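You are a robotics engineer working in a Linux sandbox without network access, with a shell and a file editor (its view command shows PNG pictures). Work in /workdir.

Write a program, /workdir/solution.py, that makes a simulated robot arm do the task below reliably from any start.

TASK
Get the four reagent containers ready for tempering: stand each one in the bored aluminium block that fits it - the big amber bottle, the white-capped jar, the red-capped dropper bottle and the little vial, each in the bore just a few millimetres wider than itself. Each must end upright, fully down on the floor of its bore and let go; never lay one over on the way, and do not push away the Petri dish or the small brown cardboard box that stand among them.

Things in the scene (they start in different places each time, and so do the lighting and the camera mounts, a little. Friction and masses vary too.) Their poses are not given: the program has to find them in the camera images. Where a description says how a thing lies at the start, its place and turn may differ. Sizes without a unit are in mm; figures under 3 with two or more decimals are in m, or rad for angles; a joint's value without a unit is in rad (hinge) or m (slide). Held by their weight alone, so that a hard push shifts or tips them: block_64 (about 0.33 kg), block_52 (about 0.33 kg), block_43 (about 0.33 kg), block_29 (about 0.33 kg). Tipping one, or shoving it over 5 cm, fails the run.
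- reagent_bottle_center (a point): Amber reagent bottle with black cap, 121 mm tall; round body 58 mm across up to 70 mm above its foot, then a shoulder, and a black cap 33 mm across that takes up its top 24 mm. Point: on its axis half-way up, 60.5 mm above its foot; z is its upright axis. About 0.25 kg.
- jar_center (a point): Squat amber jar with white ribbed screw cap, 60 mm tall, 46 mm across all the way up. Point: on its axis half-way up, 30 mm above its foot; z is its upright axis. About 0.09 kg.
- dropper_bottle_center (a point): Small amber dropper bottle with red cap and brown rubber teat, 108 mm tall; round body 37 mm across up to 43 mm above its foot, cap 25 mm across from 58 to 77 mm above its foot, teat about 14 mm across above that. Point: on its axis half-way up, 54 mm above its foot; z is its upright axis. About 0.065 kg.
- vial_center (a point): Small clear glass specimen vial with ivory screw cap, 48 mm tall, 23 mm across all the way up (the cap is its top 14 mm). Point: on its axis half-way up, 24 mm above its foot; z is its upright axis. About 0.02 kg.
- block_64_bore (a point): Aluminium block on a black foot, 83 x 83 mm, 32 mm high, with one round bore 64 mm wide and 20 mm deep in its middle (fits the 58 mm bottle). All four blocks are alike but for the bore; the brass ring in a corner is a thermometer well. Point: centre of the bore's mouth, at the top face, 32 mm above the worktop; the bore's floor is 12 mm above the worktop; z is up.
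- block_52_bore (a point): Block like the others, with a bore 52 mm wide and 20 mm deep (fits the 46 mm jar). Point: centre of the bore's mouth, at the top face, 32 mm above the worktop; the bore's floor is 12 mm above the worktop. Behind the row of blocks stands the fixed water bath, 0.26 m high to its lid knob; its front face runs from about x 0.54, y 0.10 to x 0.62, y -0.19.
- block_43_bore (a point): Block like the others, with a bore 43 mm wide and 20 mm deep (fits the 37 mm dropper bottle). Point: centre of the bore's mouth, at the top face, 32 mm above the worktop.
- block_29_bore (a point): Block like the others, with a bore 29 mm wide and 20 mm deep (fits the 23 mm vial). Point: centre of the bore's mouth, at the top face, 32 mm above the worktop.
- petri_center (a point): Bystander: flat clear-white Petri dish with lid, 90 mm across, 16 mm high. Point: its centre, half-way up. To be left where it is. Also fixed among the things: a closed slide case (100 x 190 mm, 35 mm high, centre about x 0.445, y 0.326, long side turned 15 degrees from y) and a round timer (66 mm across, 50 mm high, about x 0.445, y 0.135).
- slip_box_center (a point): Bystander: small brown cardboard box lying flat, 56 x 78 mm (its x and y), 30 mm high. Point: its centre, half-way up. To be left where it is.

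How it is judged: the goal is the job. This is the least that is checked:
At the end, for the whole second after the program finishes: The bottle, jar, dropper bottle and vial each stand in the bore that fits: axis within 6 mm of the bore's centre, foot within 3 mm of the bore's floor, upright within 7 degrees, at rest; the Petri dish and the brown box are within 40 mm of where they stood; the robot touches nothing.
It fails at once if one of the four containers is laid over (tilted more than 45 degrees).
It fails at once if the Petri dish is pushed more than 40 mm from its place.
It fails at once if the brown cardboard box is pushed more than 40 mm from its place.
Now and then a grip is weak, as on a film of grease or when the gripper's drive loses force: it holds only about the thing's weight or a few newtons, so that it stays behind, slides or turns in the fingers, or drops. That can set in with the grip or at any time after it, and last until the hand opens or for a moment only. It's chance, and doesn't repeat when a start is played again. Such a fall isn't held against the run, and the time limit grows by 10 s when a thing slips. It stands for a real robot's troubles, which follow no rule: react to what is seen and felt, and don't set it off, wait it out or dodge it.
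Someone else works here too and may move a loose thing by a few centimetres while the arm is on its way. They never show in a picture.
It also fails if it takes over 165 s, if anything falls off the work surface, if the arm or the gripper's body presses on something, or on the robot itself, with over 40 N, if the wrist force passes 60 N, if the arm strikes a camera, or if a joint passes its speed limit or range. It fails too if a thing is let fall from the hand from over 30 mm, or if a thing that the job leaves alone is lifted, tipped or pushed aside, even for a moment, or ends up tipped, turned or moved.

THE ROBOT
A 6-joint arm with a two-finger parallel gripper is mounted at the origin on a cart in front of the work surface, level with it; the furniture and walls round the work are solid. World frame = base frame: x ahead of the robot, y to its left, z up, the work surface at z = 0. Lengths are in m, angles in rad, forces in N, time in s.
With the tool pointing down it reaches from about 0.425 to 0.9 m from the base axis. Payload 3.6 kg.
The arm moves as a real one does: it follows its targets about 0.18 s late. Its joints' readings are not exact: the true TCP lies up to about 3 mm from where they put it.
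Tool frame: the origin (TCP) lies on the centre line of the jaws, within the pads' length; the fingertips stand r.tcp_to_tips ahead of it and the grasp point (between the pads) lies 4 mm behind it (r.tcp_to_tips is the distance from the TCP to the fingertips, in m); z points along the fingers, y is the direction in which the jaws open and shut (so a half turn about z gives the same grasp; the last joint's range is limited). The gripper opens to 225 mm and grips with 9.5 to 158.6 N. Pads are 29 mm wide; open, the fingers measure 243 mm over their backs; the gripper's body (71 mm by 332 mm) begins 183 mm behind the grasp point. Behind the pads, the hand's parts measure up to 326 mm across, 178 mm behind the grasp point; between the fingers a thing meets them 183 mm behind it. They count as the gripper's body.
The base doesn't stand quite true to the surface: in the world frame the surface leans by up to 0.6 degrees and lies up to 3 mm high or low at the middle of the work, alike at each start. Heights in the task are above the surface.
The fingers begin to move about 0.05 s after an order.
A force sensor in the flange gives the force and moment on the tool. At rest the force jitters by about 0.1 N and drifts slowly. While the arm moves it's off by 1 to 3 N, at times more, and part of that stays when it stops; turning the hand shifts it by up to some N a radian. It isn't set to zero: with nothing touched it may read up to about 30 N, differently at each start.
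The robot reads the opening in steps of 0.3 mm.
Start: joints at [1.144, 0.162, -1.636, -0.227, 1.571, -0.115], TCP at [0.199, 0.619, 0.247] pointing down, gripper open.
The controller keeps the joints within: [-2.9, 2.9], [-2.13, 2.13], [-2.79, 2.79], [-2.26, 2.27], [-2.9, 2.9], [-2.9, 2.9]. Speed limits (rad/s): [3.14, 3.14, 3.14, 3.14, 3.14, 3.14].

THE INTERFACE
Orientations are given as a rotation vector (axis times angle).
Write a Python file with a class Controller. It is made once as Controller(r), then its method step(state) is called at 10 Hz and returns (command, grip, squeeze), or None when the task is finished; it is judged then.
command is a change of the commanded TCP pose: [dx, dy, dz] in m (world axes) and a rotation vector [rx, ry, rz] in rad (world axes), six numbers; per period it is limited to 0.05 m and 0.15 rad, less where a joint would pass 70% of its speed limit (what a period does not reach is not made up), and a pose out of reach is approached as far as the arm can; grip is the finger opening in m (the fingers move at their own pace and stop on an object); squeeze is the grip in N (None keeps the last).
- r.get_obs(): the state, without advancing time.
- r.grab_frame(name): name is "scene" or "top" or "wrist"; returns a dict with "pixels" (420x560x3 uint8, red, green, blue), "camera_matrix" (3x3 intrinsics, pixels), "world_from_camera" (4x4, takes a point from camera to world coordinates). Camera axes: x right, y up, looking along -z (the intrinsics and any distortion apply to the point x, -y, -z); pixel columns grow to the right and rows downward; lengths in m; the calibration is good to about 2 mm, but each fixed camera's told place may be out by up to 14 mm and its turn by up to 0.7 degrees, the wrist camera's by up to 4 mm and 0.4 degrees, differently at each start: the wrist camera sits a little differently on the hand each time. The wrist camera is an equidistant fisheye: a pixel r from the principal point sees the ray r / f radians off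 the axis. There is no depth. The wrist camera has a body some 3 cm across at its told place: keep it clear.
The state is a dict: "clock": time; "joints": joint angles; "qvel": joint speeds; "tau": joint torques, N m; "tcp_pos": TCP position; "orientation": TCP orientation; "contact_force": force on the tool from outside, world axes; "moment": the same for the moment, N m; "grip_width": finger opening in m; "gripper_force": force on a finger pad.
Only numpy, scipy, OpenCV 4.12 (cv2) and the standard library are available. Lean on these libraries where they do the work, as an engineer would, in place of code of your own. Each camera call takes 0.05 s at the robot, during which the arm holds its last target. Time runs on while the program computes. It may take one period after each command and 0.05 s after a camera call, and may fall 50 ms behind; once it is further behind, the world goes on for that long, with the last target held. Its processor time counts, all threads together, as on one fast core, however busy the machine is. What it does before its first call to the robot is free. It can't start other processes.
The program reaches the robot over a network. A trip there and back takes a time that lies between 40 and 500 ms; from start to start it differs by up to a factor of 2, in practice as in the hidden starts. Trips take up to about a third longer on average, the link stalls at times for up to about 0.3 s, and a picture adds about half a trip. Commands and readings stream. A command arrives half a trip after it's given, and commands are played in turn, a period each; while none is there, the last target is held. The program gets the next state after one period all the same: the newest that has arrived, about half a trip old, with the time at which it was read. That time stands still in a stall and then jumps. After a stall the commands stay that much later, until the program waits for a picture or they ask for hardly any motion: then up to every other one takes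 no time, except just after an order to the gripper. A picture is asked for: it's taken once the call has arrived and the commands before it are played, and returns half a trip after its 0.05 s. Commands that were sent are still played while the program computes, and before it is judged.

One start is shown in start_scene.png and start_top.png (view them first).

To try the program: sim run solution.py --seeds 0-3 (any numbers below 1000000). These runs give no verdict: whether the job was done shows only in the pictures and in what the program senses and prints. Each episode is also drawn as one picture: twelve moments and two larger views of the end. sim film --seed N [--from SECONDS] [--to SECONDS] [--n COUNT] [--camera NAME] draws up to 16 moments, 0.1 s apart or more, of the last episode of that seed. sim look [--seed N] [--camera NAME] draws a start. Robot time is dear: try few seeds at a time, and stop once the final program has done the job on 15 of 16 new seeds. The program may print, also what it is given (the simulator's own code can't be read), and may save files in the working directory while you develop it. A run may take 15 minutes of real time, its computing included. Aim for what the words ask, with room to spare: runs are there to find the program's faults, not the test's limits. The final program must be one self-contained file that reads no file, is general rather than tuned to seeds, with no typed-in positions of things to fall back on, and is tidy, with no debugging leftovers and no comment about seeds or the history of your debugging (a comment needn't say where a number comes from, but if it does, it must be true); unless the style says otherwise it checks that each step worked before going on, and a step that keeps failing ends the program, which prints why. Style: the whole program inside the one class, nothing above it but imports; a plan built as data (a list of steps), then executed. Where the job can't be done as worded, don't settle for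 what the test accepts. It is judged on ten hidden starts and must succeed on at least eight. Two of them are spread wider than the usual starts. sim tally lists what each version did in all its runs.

View /workdir/start_scene.png

View /workdir/start_top.png

```bash
cd /workdir; ls -la; sim --help; sim run --help; sim look --help; sim film --help; nproc; python3 -c "import cv2,scipy,numpy;print(cv2.__version__,scipy.__version__,numpy.__version__)"
```

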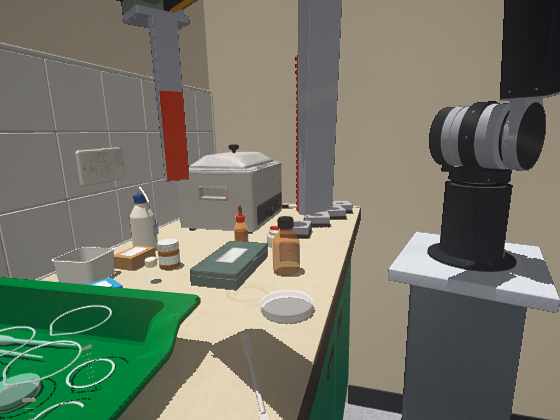

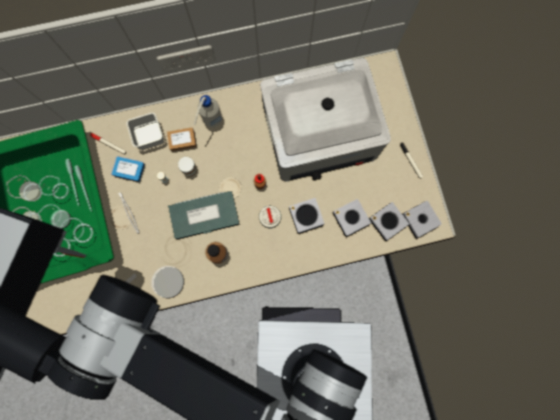

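```text
total 608
drwxr-xr-x  3 agent agent   4096 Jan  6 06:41 .
drwxr-xr-x 23 root  root    4096 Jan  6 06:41 ..
drwxr-xr-x  2 agent agent   4096 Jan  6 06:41 pics
-rw-r--r--  1 agent agent 332263 Jan  1  1970 start_scene.png
-rw-r--r--  1 agent agent 271818 Jan  1  1970 start_top.png
usage: sim [-h] {run,look,film,tally} ...

positional arguments:
  {run,look,film,tally}

options:
  -h, --help            show this help message and exit
usage: sim run [-h] [--seeds SEEDS] [--film] program

positional arguments:
  program

options:
  -h, --help     show this help message and exit
  --seeds SEEDS
  --film
usage: sim look [-h] [--seed SEED] [--camera CAMERA]

options:
  -h, --help       show this help message and exit
  --seed SEED
  --camera CAMERA
usage: sim film [-h] [--seed SEED] [--from START] [--to STOP] [--n N]
                [--camera CAMERA]

options:
  -h, --help       show this help message and exit
  --seed SEED
  --from START
  --to STOP
  --n N
  --camera CAMERA
4
4.12.0 1.16.1 2.3.5
```

```bash
cd /workdir; for s in 1 2 3 4; do sim look --seed $s --camera top; done; sim look --seed 1 --camera wrist; sim look --seed 1 --camera scene; sim look --seed 1; ls -la pics
```

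```text
picture: /workdir/pics/look_1.png
picture: /workdir/pics/look_2.png
picture: /workdir/pics/look_3.png
picture: /workdir/pics/look_4.png
picture: /workdir/pics/look_5.png
picture: /workdir/pics/look_6.png
picture: /workdir/pics/look_7.png
total 2100
drwxr-xr-x 2 agent agent   4096 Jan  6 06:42 .
drwxr-xr-x 3 agent agent   4096 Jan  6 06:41 ..
-rw-r--r-- 1 agent agent 268535 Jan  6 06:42 look_1.png
-rw-r--r-- 1 agent agent 279188 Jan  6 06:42 look_2.png
-rw-r--r-- 1 agent agent 272835 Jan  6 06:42 look_3.png
-rw-r--r-- 1 agent agent 274317 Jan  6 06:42 look_4.png
-rw-r--r-- 1 agent agent 368149 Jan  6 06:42 look_5.png
-rw-r--r-- 1 agent agent 334920 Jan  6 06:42 look_6.png
-rw-r--r-- 1 agent agent 334920 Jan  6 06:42 look_7.png
```

```bash
cd /workdir; python3 -c "
import cv2,numpy as np
I=[cv2.imread(f'pics/look_{i}.png') for i in range(1,7)]
print([i.shape for i in I])
cv2.imwrite('m.png',np.vstack([np.hstack(I[:3]),np.hstack(I[3:])]))"
```

View /workdir/m.png

```text
[(420, 560, 3), (420, 560, 3), (420, 560, 3), (420, 560, 3), (420, 560, 3), (420, 560, 3)]
```

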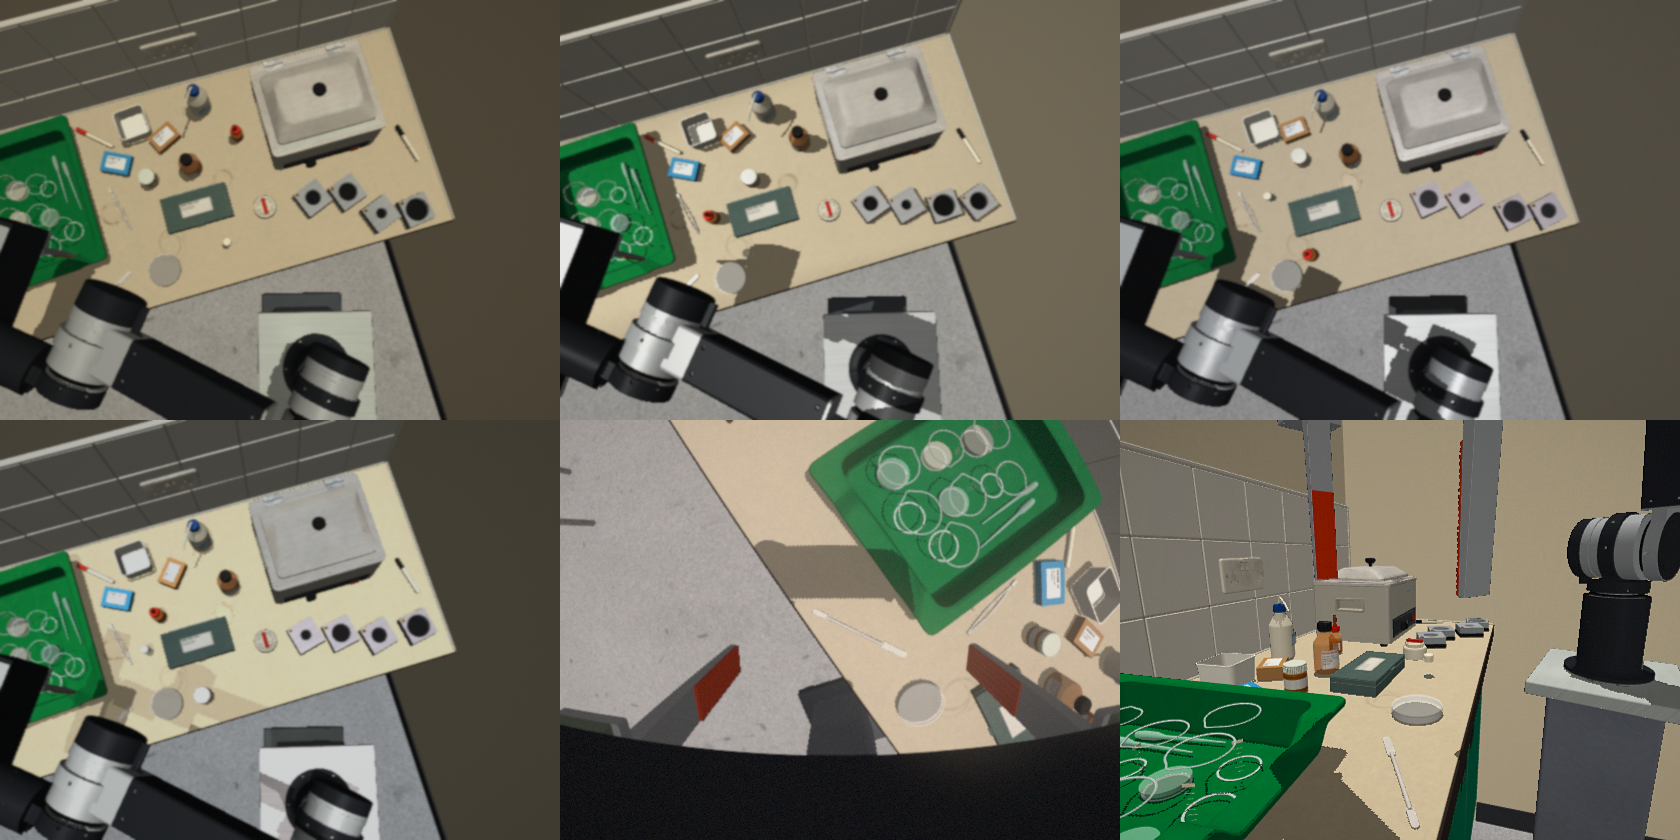

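```bash
cd /workdir; mkdir -p dev data; cat > dev/probe0.py <<'E'
import numpy as np, pickle, time
class Controller:
    def __init__(s,r):
        s.r=r
        np.set_printoptions(precision=4,suppress=True)
        print([a for a in dir(r) if not a.startswith('_')], r.tcp_to_tips)
        o=r.get_obs(); print(o)
        F={}
        for n in ('scene','top','wrist'):
            f=r.grab_frame(n); F[n]=f
            print(n,{k:v for k,v in f.items() if k!='pixels'}, r.get_obs()['clock'])
        pickle.dump((o,F),open('/workdir/data/p0.pkl','wb'))
    def step(s,st):
        return None
E
sim run dev/probe0.py --seeds 1; ls data pics
```

```text
seed 1: ran (1.72 s)
  peaks (forces smoothed over 0.04 s; joint_speed as a share of its limit): {'wrist_N': 0.29, 'joint_speed': 0.0}
  printed:
    ['Unreachable', 'get_obs', 'grab_frame', 'tcp_to_tips'] 0.008
    {'clock': 0.0, 'joints': array([ 1.1437,  0.1619, -1.6363, -0.2264,  1.5708, -0.1153]), 'qvel': array([-0.0005,  0.0005, -0.0015, -0.0005,  0.0017,  0.0013]), 'tau': array([  0.1907, -51.2016,  40.7411, -11.0508,   0.0227,   0.0057]), 'tcp_pos': array([0.1993, 0.6184, 0.246 ]), 'orientation': array([ 2.5391,  1.8493, -0.0013]), 'contact_force': array([  1.9915, -12.5613,  -5.7154]), 'moment': array([-0.1272,  0.0545, -0.1422]), 'gripper_force': 0.0, 'grip_width': 0.224924}
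    scene {'camera_matrix': array([[340.2214,   0.    , 285.398 ],
           [  0.    , 340.2214, 209.3401],
           [  0.    ,   0.    ,   1.    ]]), 'world_from_camera': array([[-0.8471,  0.108 , -0.5204,  0.0016],
           [-0.5313, -0.196 ,  0.8242,  0.8905],
           [-0.013 ,  0.9746,  0.2234,  0.2646],
           [ 0.    ,  0.    ,  0.    ,  1.    ]])} 0.1167
    top {'camera_matrix': array([[477.6567,   0.    , 283.1375],
           [  0.    , 477.6567, 200.5199],
           [  0.    ,   0.    ,   1.    ]]), 'world_from_camera': array([[-0.0188,  0.9883, -0.1516,  0.2461],
           [-0.9998, -0.0193, -0.002 ,  0.096 ],
           [-0.0049,  0.1515,  0.9884,  1.3542],
           [ 0.    ,  0.    ,  0.    ,  1.    ]])} 0.25
    wrist {'camera_matrix': array([[325.1923,   0.    , 278.1822],
           [  0.    , 325.1923, 209.4601],
           [  0.    ,   0.    ,   1.    ]]), 'world_from_camera': array([[ 0.9517,  0.2981,  0.0736,  0.2101],
           [-0.307 ,  0.9246,  0.2253,  0.7176],
           [-0.0008, -0.237 ,  0.9715,  0.5318],
           [ 0.    ,  0.    ,  0.    ,  1.    ]])} 0.3917
1 run
data:
p0.pkl

pics:
look_1.png
look_2.png
look_3.png
look_4.png
look_5.png
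look_6.png
look_7.png
```

```bash
cd /workdir; cat > dev/probe1.py <<'E'
import numpy as np, pickle, time, os
from scipy.spatial.transform import Rotation as Ro
class Controller:
    def __init__(s,r):
        s.r=r; s.gen=s.run(); s.log=[]; s.views=[]; s.grip=0.225
        np.set_printoptions(precision=4,suppress=True)
    def step(s,st):
        s.st=st; s.log.append(st)
        c=next(s.gen,None)
        if c is None:
            n=len([f for f in os.listdir('/workdir/data') if f.startswith('p1_')])
            pickle.dump((s.log,s.views),open('/workdir/data/p1_%d.pkl'%int(abs(s.log[0]['contact_force'][0])*1000),'wb')); return None
        return c,s.grip,20
    def R(s,yaw): return Ro.from_euler('z',yaw)*Ro.from_euler('x',np.pi)
    def move(s,p,yaw):
        d=np.array(p)-s.st['tcp_pos']; w=(s.R(np.radians(yaw))*Ro.from_rotvec(s.st['orientation']).inv()).as_rotvec()
        n=int(max(4,np.linalg.norm(d)/0.02,np.linalg.norm(w)/0.08))+1
        u=np.linspace(0,1,n+1); u=np.diff(u*u*(3-2*u))
        for k in u: yield np.r_[d,w]*k
        for k in range(7): yield np.zeros(6)
        print(p,yaw,s.st['clock'],s.st['tcp_pos']-p,s.st['joints'],s.st['contact_force'])
    def snap(s,n='wrist'):
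        f=s.r.grab_frame(n); s.views.append((n,f,s.r.get_obs()))
    def run(s):
        s.snap('top'); s.snap('scene'); s.snap()
        for p,yaw,g in [((.36,.42,.25),40,.225),((.52,.42,.25),20,.225),((.50,.24,.25),10,.225),((.44,.05,.2),0,.225),((.44,-.15,.2),0,.225),((.44,-.15,.2),-80,.1),((.44,-.15,.2),60,.1),((.44,-.12,.08),0,.1),((.44,-.12,.08),0,.04)]:
            s.grip=g
            yield from s.move(p,yaw); s.snap()
E
sim run dev/probe1.py --seeds 1-2; ls data pics
```

```bash
cd /workdir; rm -f pics/look*; for s in $(seq 10 25); do sim look --seed $s --camera top; done | tail -2; python3 -c "
import cv2,numpy as np,glob,os
fs=sorted(glob.glob('pics/look_*.png'),key=os.path.getmtime)
I=[cv2.imread(f)[30:330,40:480] for f in fs]
cv2.imwrite('m.png',np.vstack([np.hstack(I[i*4:i*4+4]) for i in range(4)]))"
```

View /workdir/m.png

```text
seed 1: ran (21.29 s)
  peaks (forces smoothed over 0.04 s; joint_speed as a share of its limit): {'wrist_N': 3.25, 'joint_speed': 0.37}
  printed:
    (0.36, 0.42, 0.25) 40 2.3917 [0.0001 0.0005 0.0006] [ 0.7271 -0.0662 -1.8663 -0.2306  1.5708  0.0287] [ -0.8401 -13.106   -5.4752]
    (0.52, 0.42, 0.25) 20 4.0333 [-0.0002 -0.0002 -0.    ] [ 0.5672  0.2017 -1.576  -0.2066  1.5708  0.2183] [ -2.9955 -13.2877  -5.6941]
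    (0.5, 0.24, 0.25) 10 5.875 [ 0.0001  0.0001 -0.0001] [ 0.3123 -0.0619 -1.8632 -0.2303  1.5708  0.1381] [ -3.6425 -12.8298  -5.453 ]
    (0.44, 0.05, 0.2) 0 7.8167 [ 0.0001 -0.      0.0001] [-0.0566 -0.3107 -2.2033 -0.322   1.5708 -0.0569] [ -4.237  -12.1754  -5.0383]
    (0.44, -0.15, 0.2) 0 9.6583 [-0.0002  0.0001 -0.0001] [-0.4901 -0.2508 -2.1655 -0.3438  1.5708 -0.4901] [ -4.5981 -12.2609  -5.3017]
    (0.44, -0.15, 0.2) -80 12.3 [ 0.0003 -0.0003  0.0002] [-0.4903 -0.2501 -2.1643 -0.3438  1.5708  0.9059] [-6.1062 -5.5941 -5.4956]
    (0.44, -0.15, 0.2) 60 16.2417 [ 0.0002 -0.0005  0.0002] [-0.4903 -0.25   -2.1643 -0.3438  1.5701 -1.5369] [  0.485  -12.6129  -5.41  ]
    (0.44, -0.12, 0.08) 0 18.4833 [-0.0004  0.0001 -0.0001] [-0.4306 -0.0701 -2.4478 -0.8079  1.5701 -0.4312] [ -4.3197 -12.8846  -4.9909]
    (0.44, -0.12, 0.08) 0 19.825 [-0.0004  0.0008 -0.0007] [-0.4304 -0.0688 -2.4479 -0.8079  1.5716 -0.4305] [ -4.117  -13.11    -5.1126]
seed 2: ran (21.91 s)
  peaks (forces smoothed over 0.04 s; joint_speed as a share of its limit): {'wrist_N': 3.25, 'joint_speed': 0.37}
  printed:
    (0.36, 0.42, 0.25) 40 2.4833 [0.0001 0.0005 0.0006] [ 0.7271 -0.0662 -1.8663 -0.2306  1.5708  0.0287] [ -1.5626  -5.3578 -18.6248]
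    (0.52, 0.42, 0.25) 20 4.1667 [-0.0002 -0.0001  0.    ] [ 0.5673  0.2016 -1.576  -0.2066  1.5708  0.2182] [ -2.4168  -6.1683 -18.7734]
    (0.5, 0.24, 0.25) 10 6.05 [ 0.0001  0.0001 -0.0001] [ 0.3123 -0.0617 -1.8631 -0.2303  1.5708  0.1381] [ -2.4643  -5.5981 -18.427 ]
    (0.44, 0.05, 0.2) 0 8.0333 [ 0.0001 -0.      0.    ] [-0.0566 -0.3107 -2.2033 -0.322   1.5708 -0.0569] [ -2.3963  -5.6436 -18.601 ]
    (0.44, -0.15, 0.2) 0 9.9167 [-0.0002  0.0001 -0.0002] [-0.4901 -0.2509 -2.1656 -0.3437  1.5708 -0.4901] [ -2.7215  -5.8935 -18.8716]
    (0.44, -0.15, 0.2) -80 12.6 [ 0.0003 -0.0002  0.0002] [-0.4903 -0.25   -2.1643 -0.3437  1.5708  0.9059] [ -4.3003  -3.9989 -19.08  ]
    (0.44, -0.15, 0.2) 60 16.5833 [ 0.0006 -0.0004  0.0004] [-0.4903 -0.25   -2.1643 -0.3446  1.5708 -1.5369] [ -0.6363  -4.9966 -18.3424]
    (0.44, -0.12, 0.08) 0 18.8667 [-0.0005 -0.0003  0.0001] [-0.4321 -0.0709 -2.4474 -0.8066  1.5708 -0.433 ] [ -2.1683  -5.8874 -18.5431]
    (0.44, -0.12, 0.08) 0 20.3833 [-0.0009  0.0008 -0.0012] [-0.4303 -0.0681 -2.4477 -0.8068  1.5709 -0.4296] [ -2.8009  -6.5521 -18.6958]
seed 1 drawn, picture: /workdir/pics/film_3_1.png
seed 2 drawn, picture: /workdir/pics/film_3_2.png
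2 run
data:
p0.pkl
p1_1991.pkl
p1_511.pkl

pics:
film_3_1.png
film_3_2.png
look_1.png
look_2.png
look_3.png
look_4.png
look_5.png
look_6.png
look_7.png
```

```text
picture: /workdir/pics/look_22.png
picture: /workdir/pics/look_23.png
```

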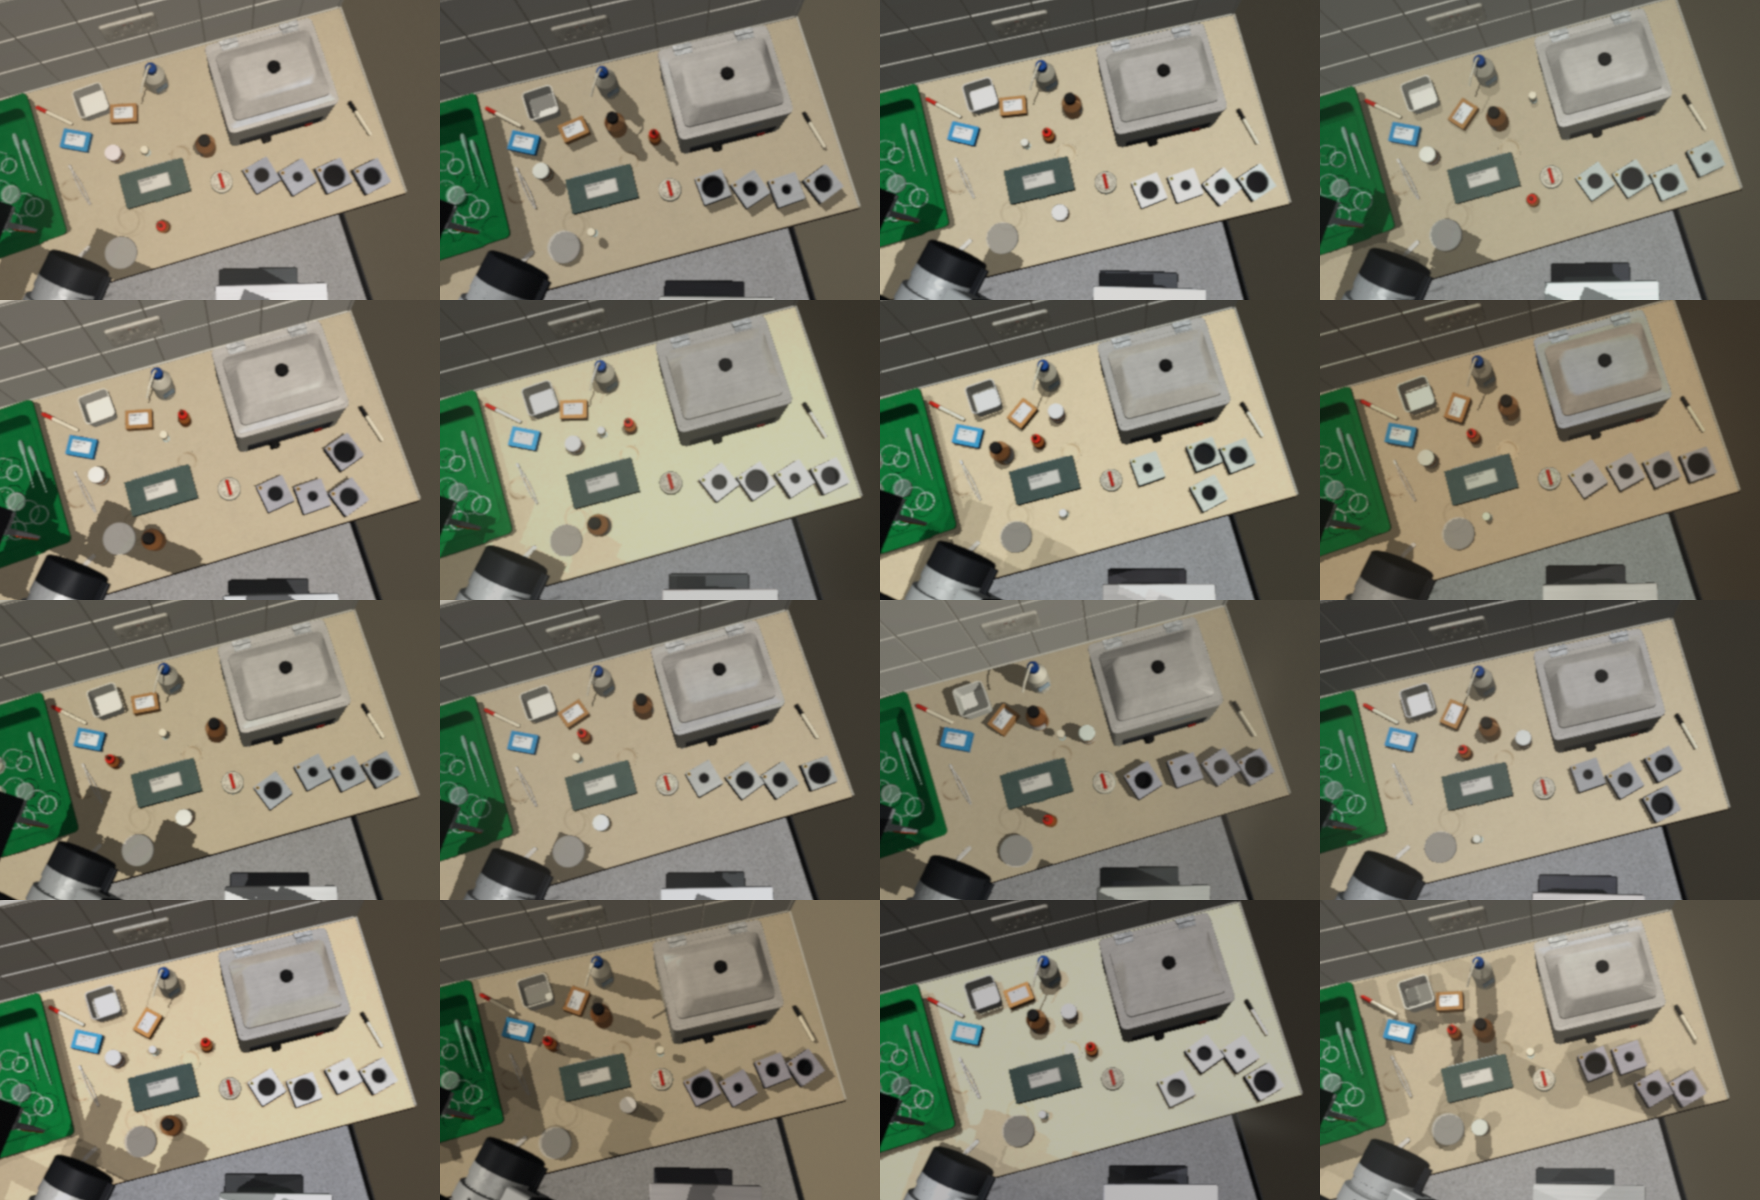

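```bash
cd /workdir; python3 -c "
import cv2,numpy as np,pickle
for k,f in enumerate(['1991','511']):
  log,V=pickle.load(open(f'data/p1_{f}.pkl','rb'))
  I=[v[1]['pixels'][...,::-1] for v in V[3:]]
  cv2.imwrite(f'm{k}.png',np.vstack([np.hstack(I[i*3:i*3+3]) for i in range(3)]))
  print(V[3][1]['camera_matrix'])
  from scipy.spatial.transform import Rotation as R
  np.set_printoptions(precision=4,suppress=True)
  for n,fr,o in V[2:]:
    T=np.eye(4);T[:3,:3]=R.from_rotvec(o['orientation']).as_matrix();T[:3,3]=o['tcp_pos']
    C=np.linalg.inv(T)@fr['world_from_camera'];print(C[:3,3],R.from_matrix(C[:3,:3]).as_rotvec(),o['grip_width'])
  print(np.array([l['clock'] for l in log[:40]]))
  print(np.array([l['grip_width'] for l in log if 0.101<l['grip_width']<0.224]))
"
```

View /workdir/m0.png

View /workdir/m1.png

View /workdir/pics/film_3_1.png

```text
[[325.1922621    0.         278.1821519 ]
 [  0.         325.1922621  209.46007725]
 [  0.           0.           1.        ]]
[ 0.0974 -0.0202 -0.2859] [2.095  2.0954 0.2517] 0.224924
[ 0.0974 -0.0202 -0.286 ] [2.0952 2.0954 0.2516] 0.224924
[ 0.0974 -0.0202 -0.2859] [2.0951 2.0954 0.2518] 0.224924
[ 0.0974 -0.0202 -0.2858] [2.0949 2.0954 0.2519] 0.224924
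[ 0.0974 -0.0202 -0.2859] [2.0951 2.0954 0.2518] 0.224924
[ 0.0974 -0.0202 -0.2858] [2.0951 2.0953 0.2519] 0.224924
[ 0.0974 -0.0202 -0.2859] [2.0951 2.0953 0.2518] 0.099997
[ 0.0974 -0.0202 -0.2858] [2.0951 2.0956 0.2521] 0.099997
[ 0.0974 -0.0201 -0.286 ] [2.0951 2.0954 0.2516] 0.099997
[ 0.0975 -0.0201 -0.2861] [2.0953 2.0956 0.2507] 0.039888
[0.     0.4917 0.5917 0.6917 0.7917 0.8917 0.9917 1.0917 1.1917 1.2917
 1.3917 1.4917 1.5917 1.6917 1.7917 1.8917 1.9917 2.0917 2.1917 2.2917
 2.3917 2.6333 2.7333 2.8333 2.9333 3.0333 3.1333 3.2333 3.3333 3.4333
 3.5333 3.6333 3.725  3.8333 3.9333 4.0333 4.275  4.375  4.475  4.575 ]
[0.2174 0.2047 0.1914 0.1778 0.1643 0.151  0.1385 0.1249 0.1114 0.1017]
[[325.1923   0.     278.1822]
 [  0.     325.1923 209.4601]
 [  0.       0.       1.    ]]
[ 0.0974 -0.0202 -0.2859] [2.095  2.0955 0.2517] 0.224924
[ 0.0974 -0.0202 -0.2859] [2.0952 2.0953 0.2517] 0.224924
[ 0.0974 -0.0202 -0.2859] [2.095  2.0954 0.2517] 0.224924
[ 0.0974 -0.0202 -0.2859] [2.095  2.0954 0.2517] 0.224924
[ 0.0974 -0.0202 -0.2859] [2.0951 2.0953 0.2518] 0.224924
[ 0.0974 -0.0202 -0.2859] [2.0951 2.0953 0.2517] 0.224924
[ 0.0974 -0.0202 -0.2859] [2.0951 2.0953 0.2517] 0.099997
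[ 0.0974 -0.0202 -0.2859] [2.095  2.0955 0.2518] 0.099997
[ 0.0974 -0.0201 -0.2861] [2.0953 2.0954 0.2513] 0.099997
[ 0.0974 -0.0202 -0.2859] [2.095  2.0954 0.2517] 0.039888
[0.     0.5833 0.6833 0.7833 0.8833 0.9833 1.0833 1.1833 1.2833 1.3833
 1.4833 1.5833 1.6833 1.7833 1.8833 1.9833 2.0833 2.1833 2.2833 2.3833
 2.4833 2.7667 2.8667 2.9667 3.0667 3.1667 3.2667 3.3667 3.4667 3.5667
 3.6667 3.7667 3.8667 3.9667 4.0667 4.1667 4.45   4.55   4.65   4.75  ]
[0.2202 0.208  0.1947 0.1812 0.1679 0.1543 0.1407 0.1271 0.1138 0.1025]
```

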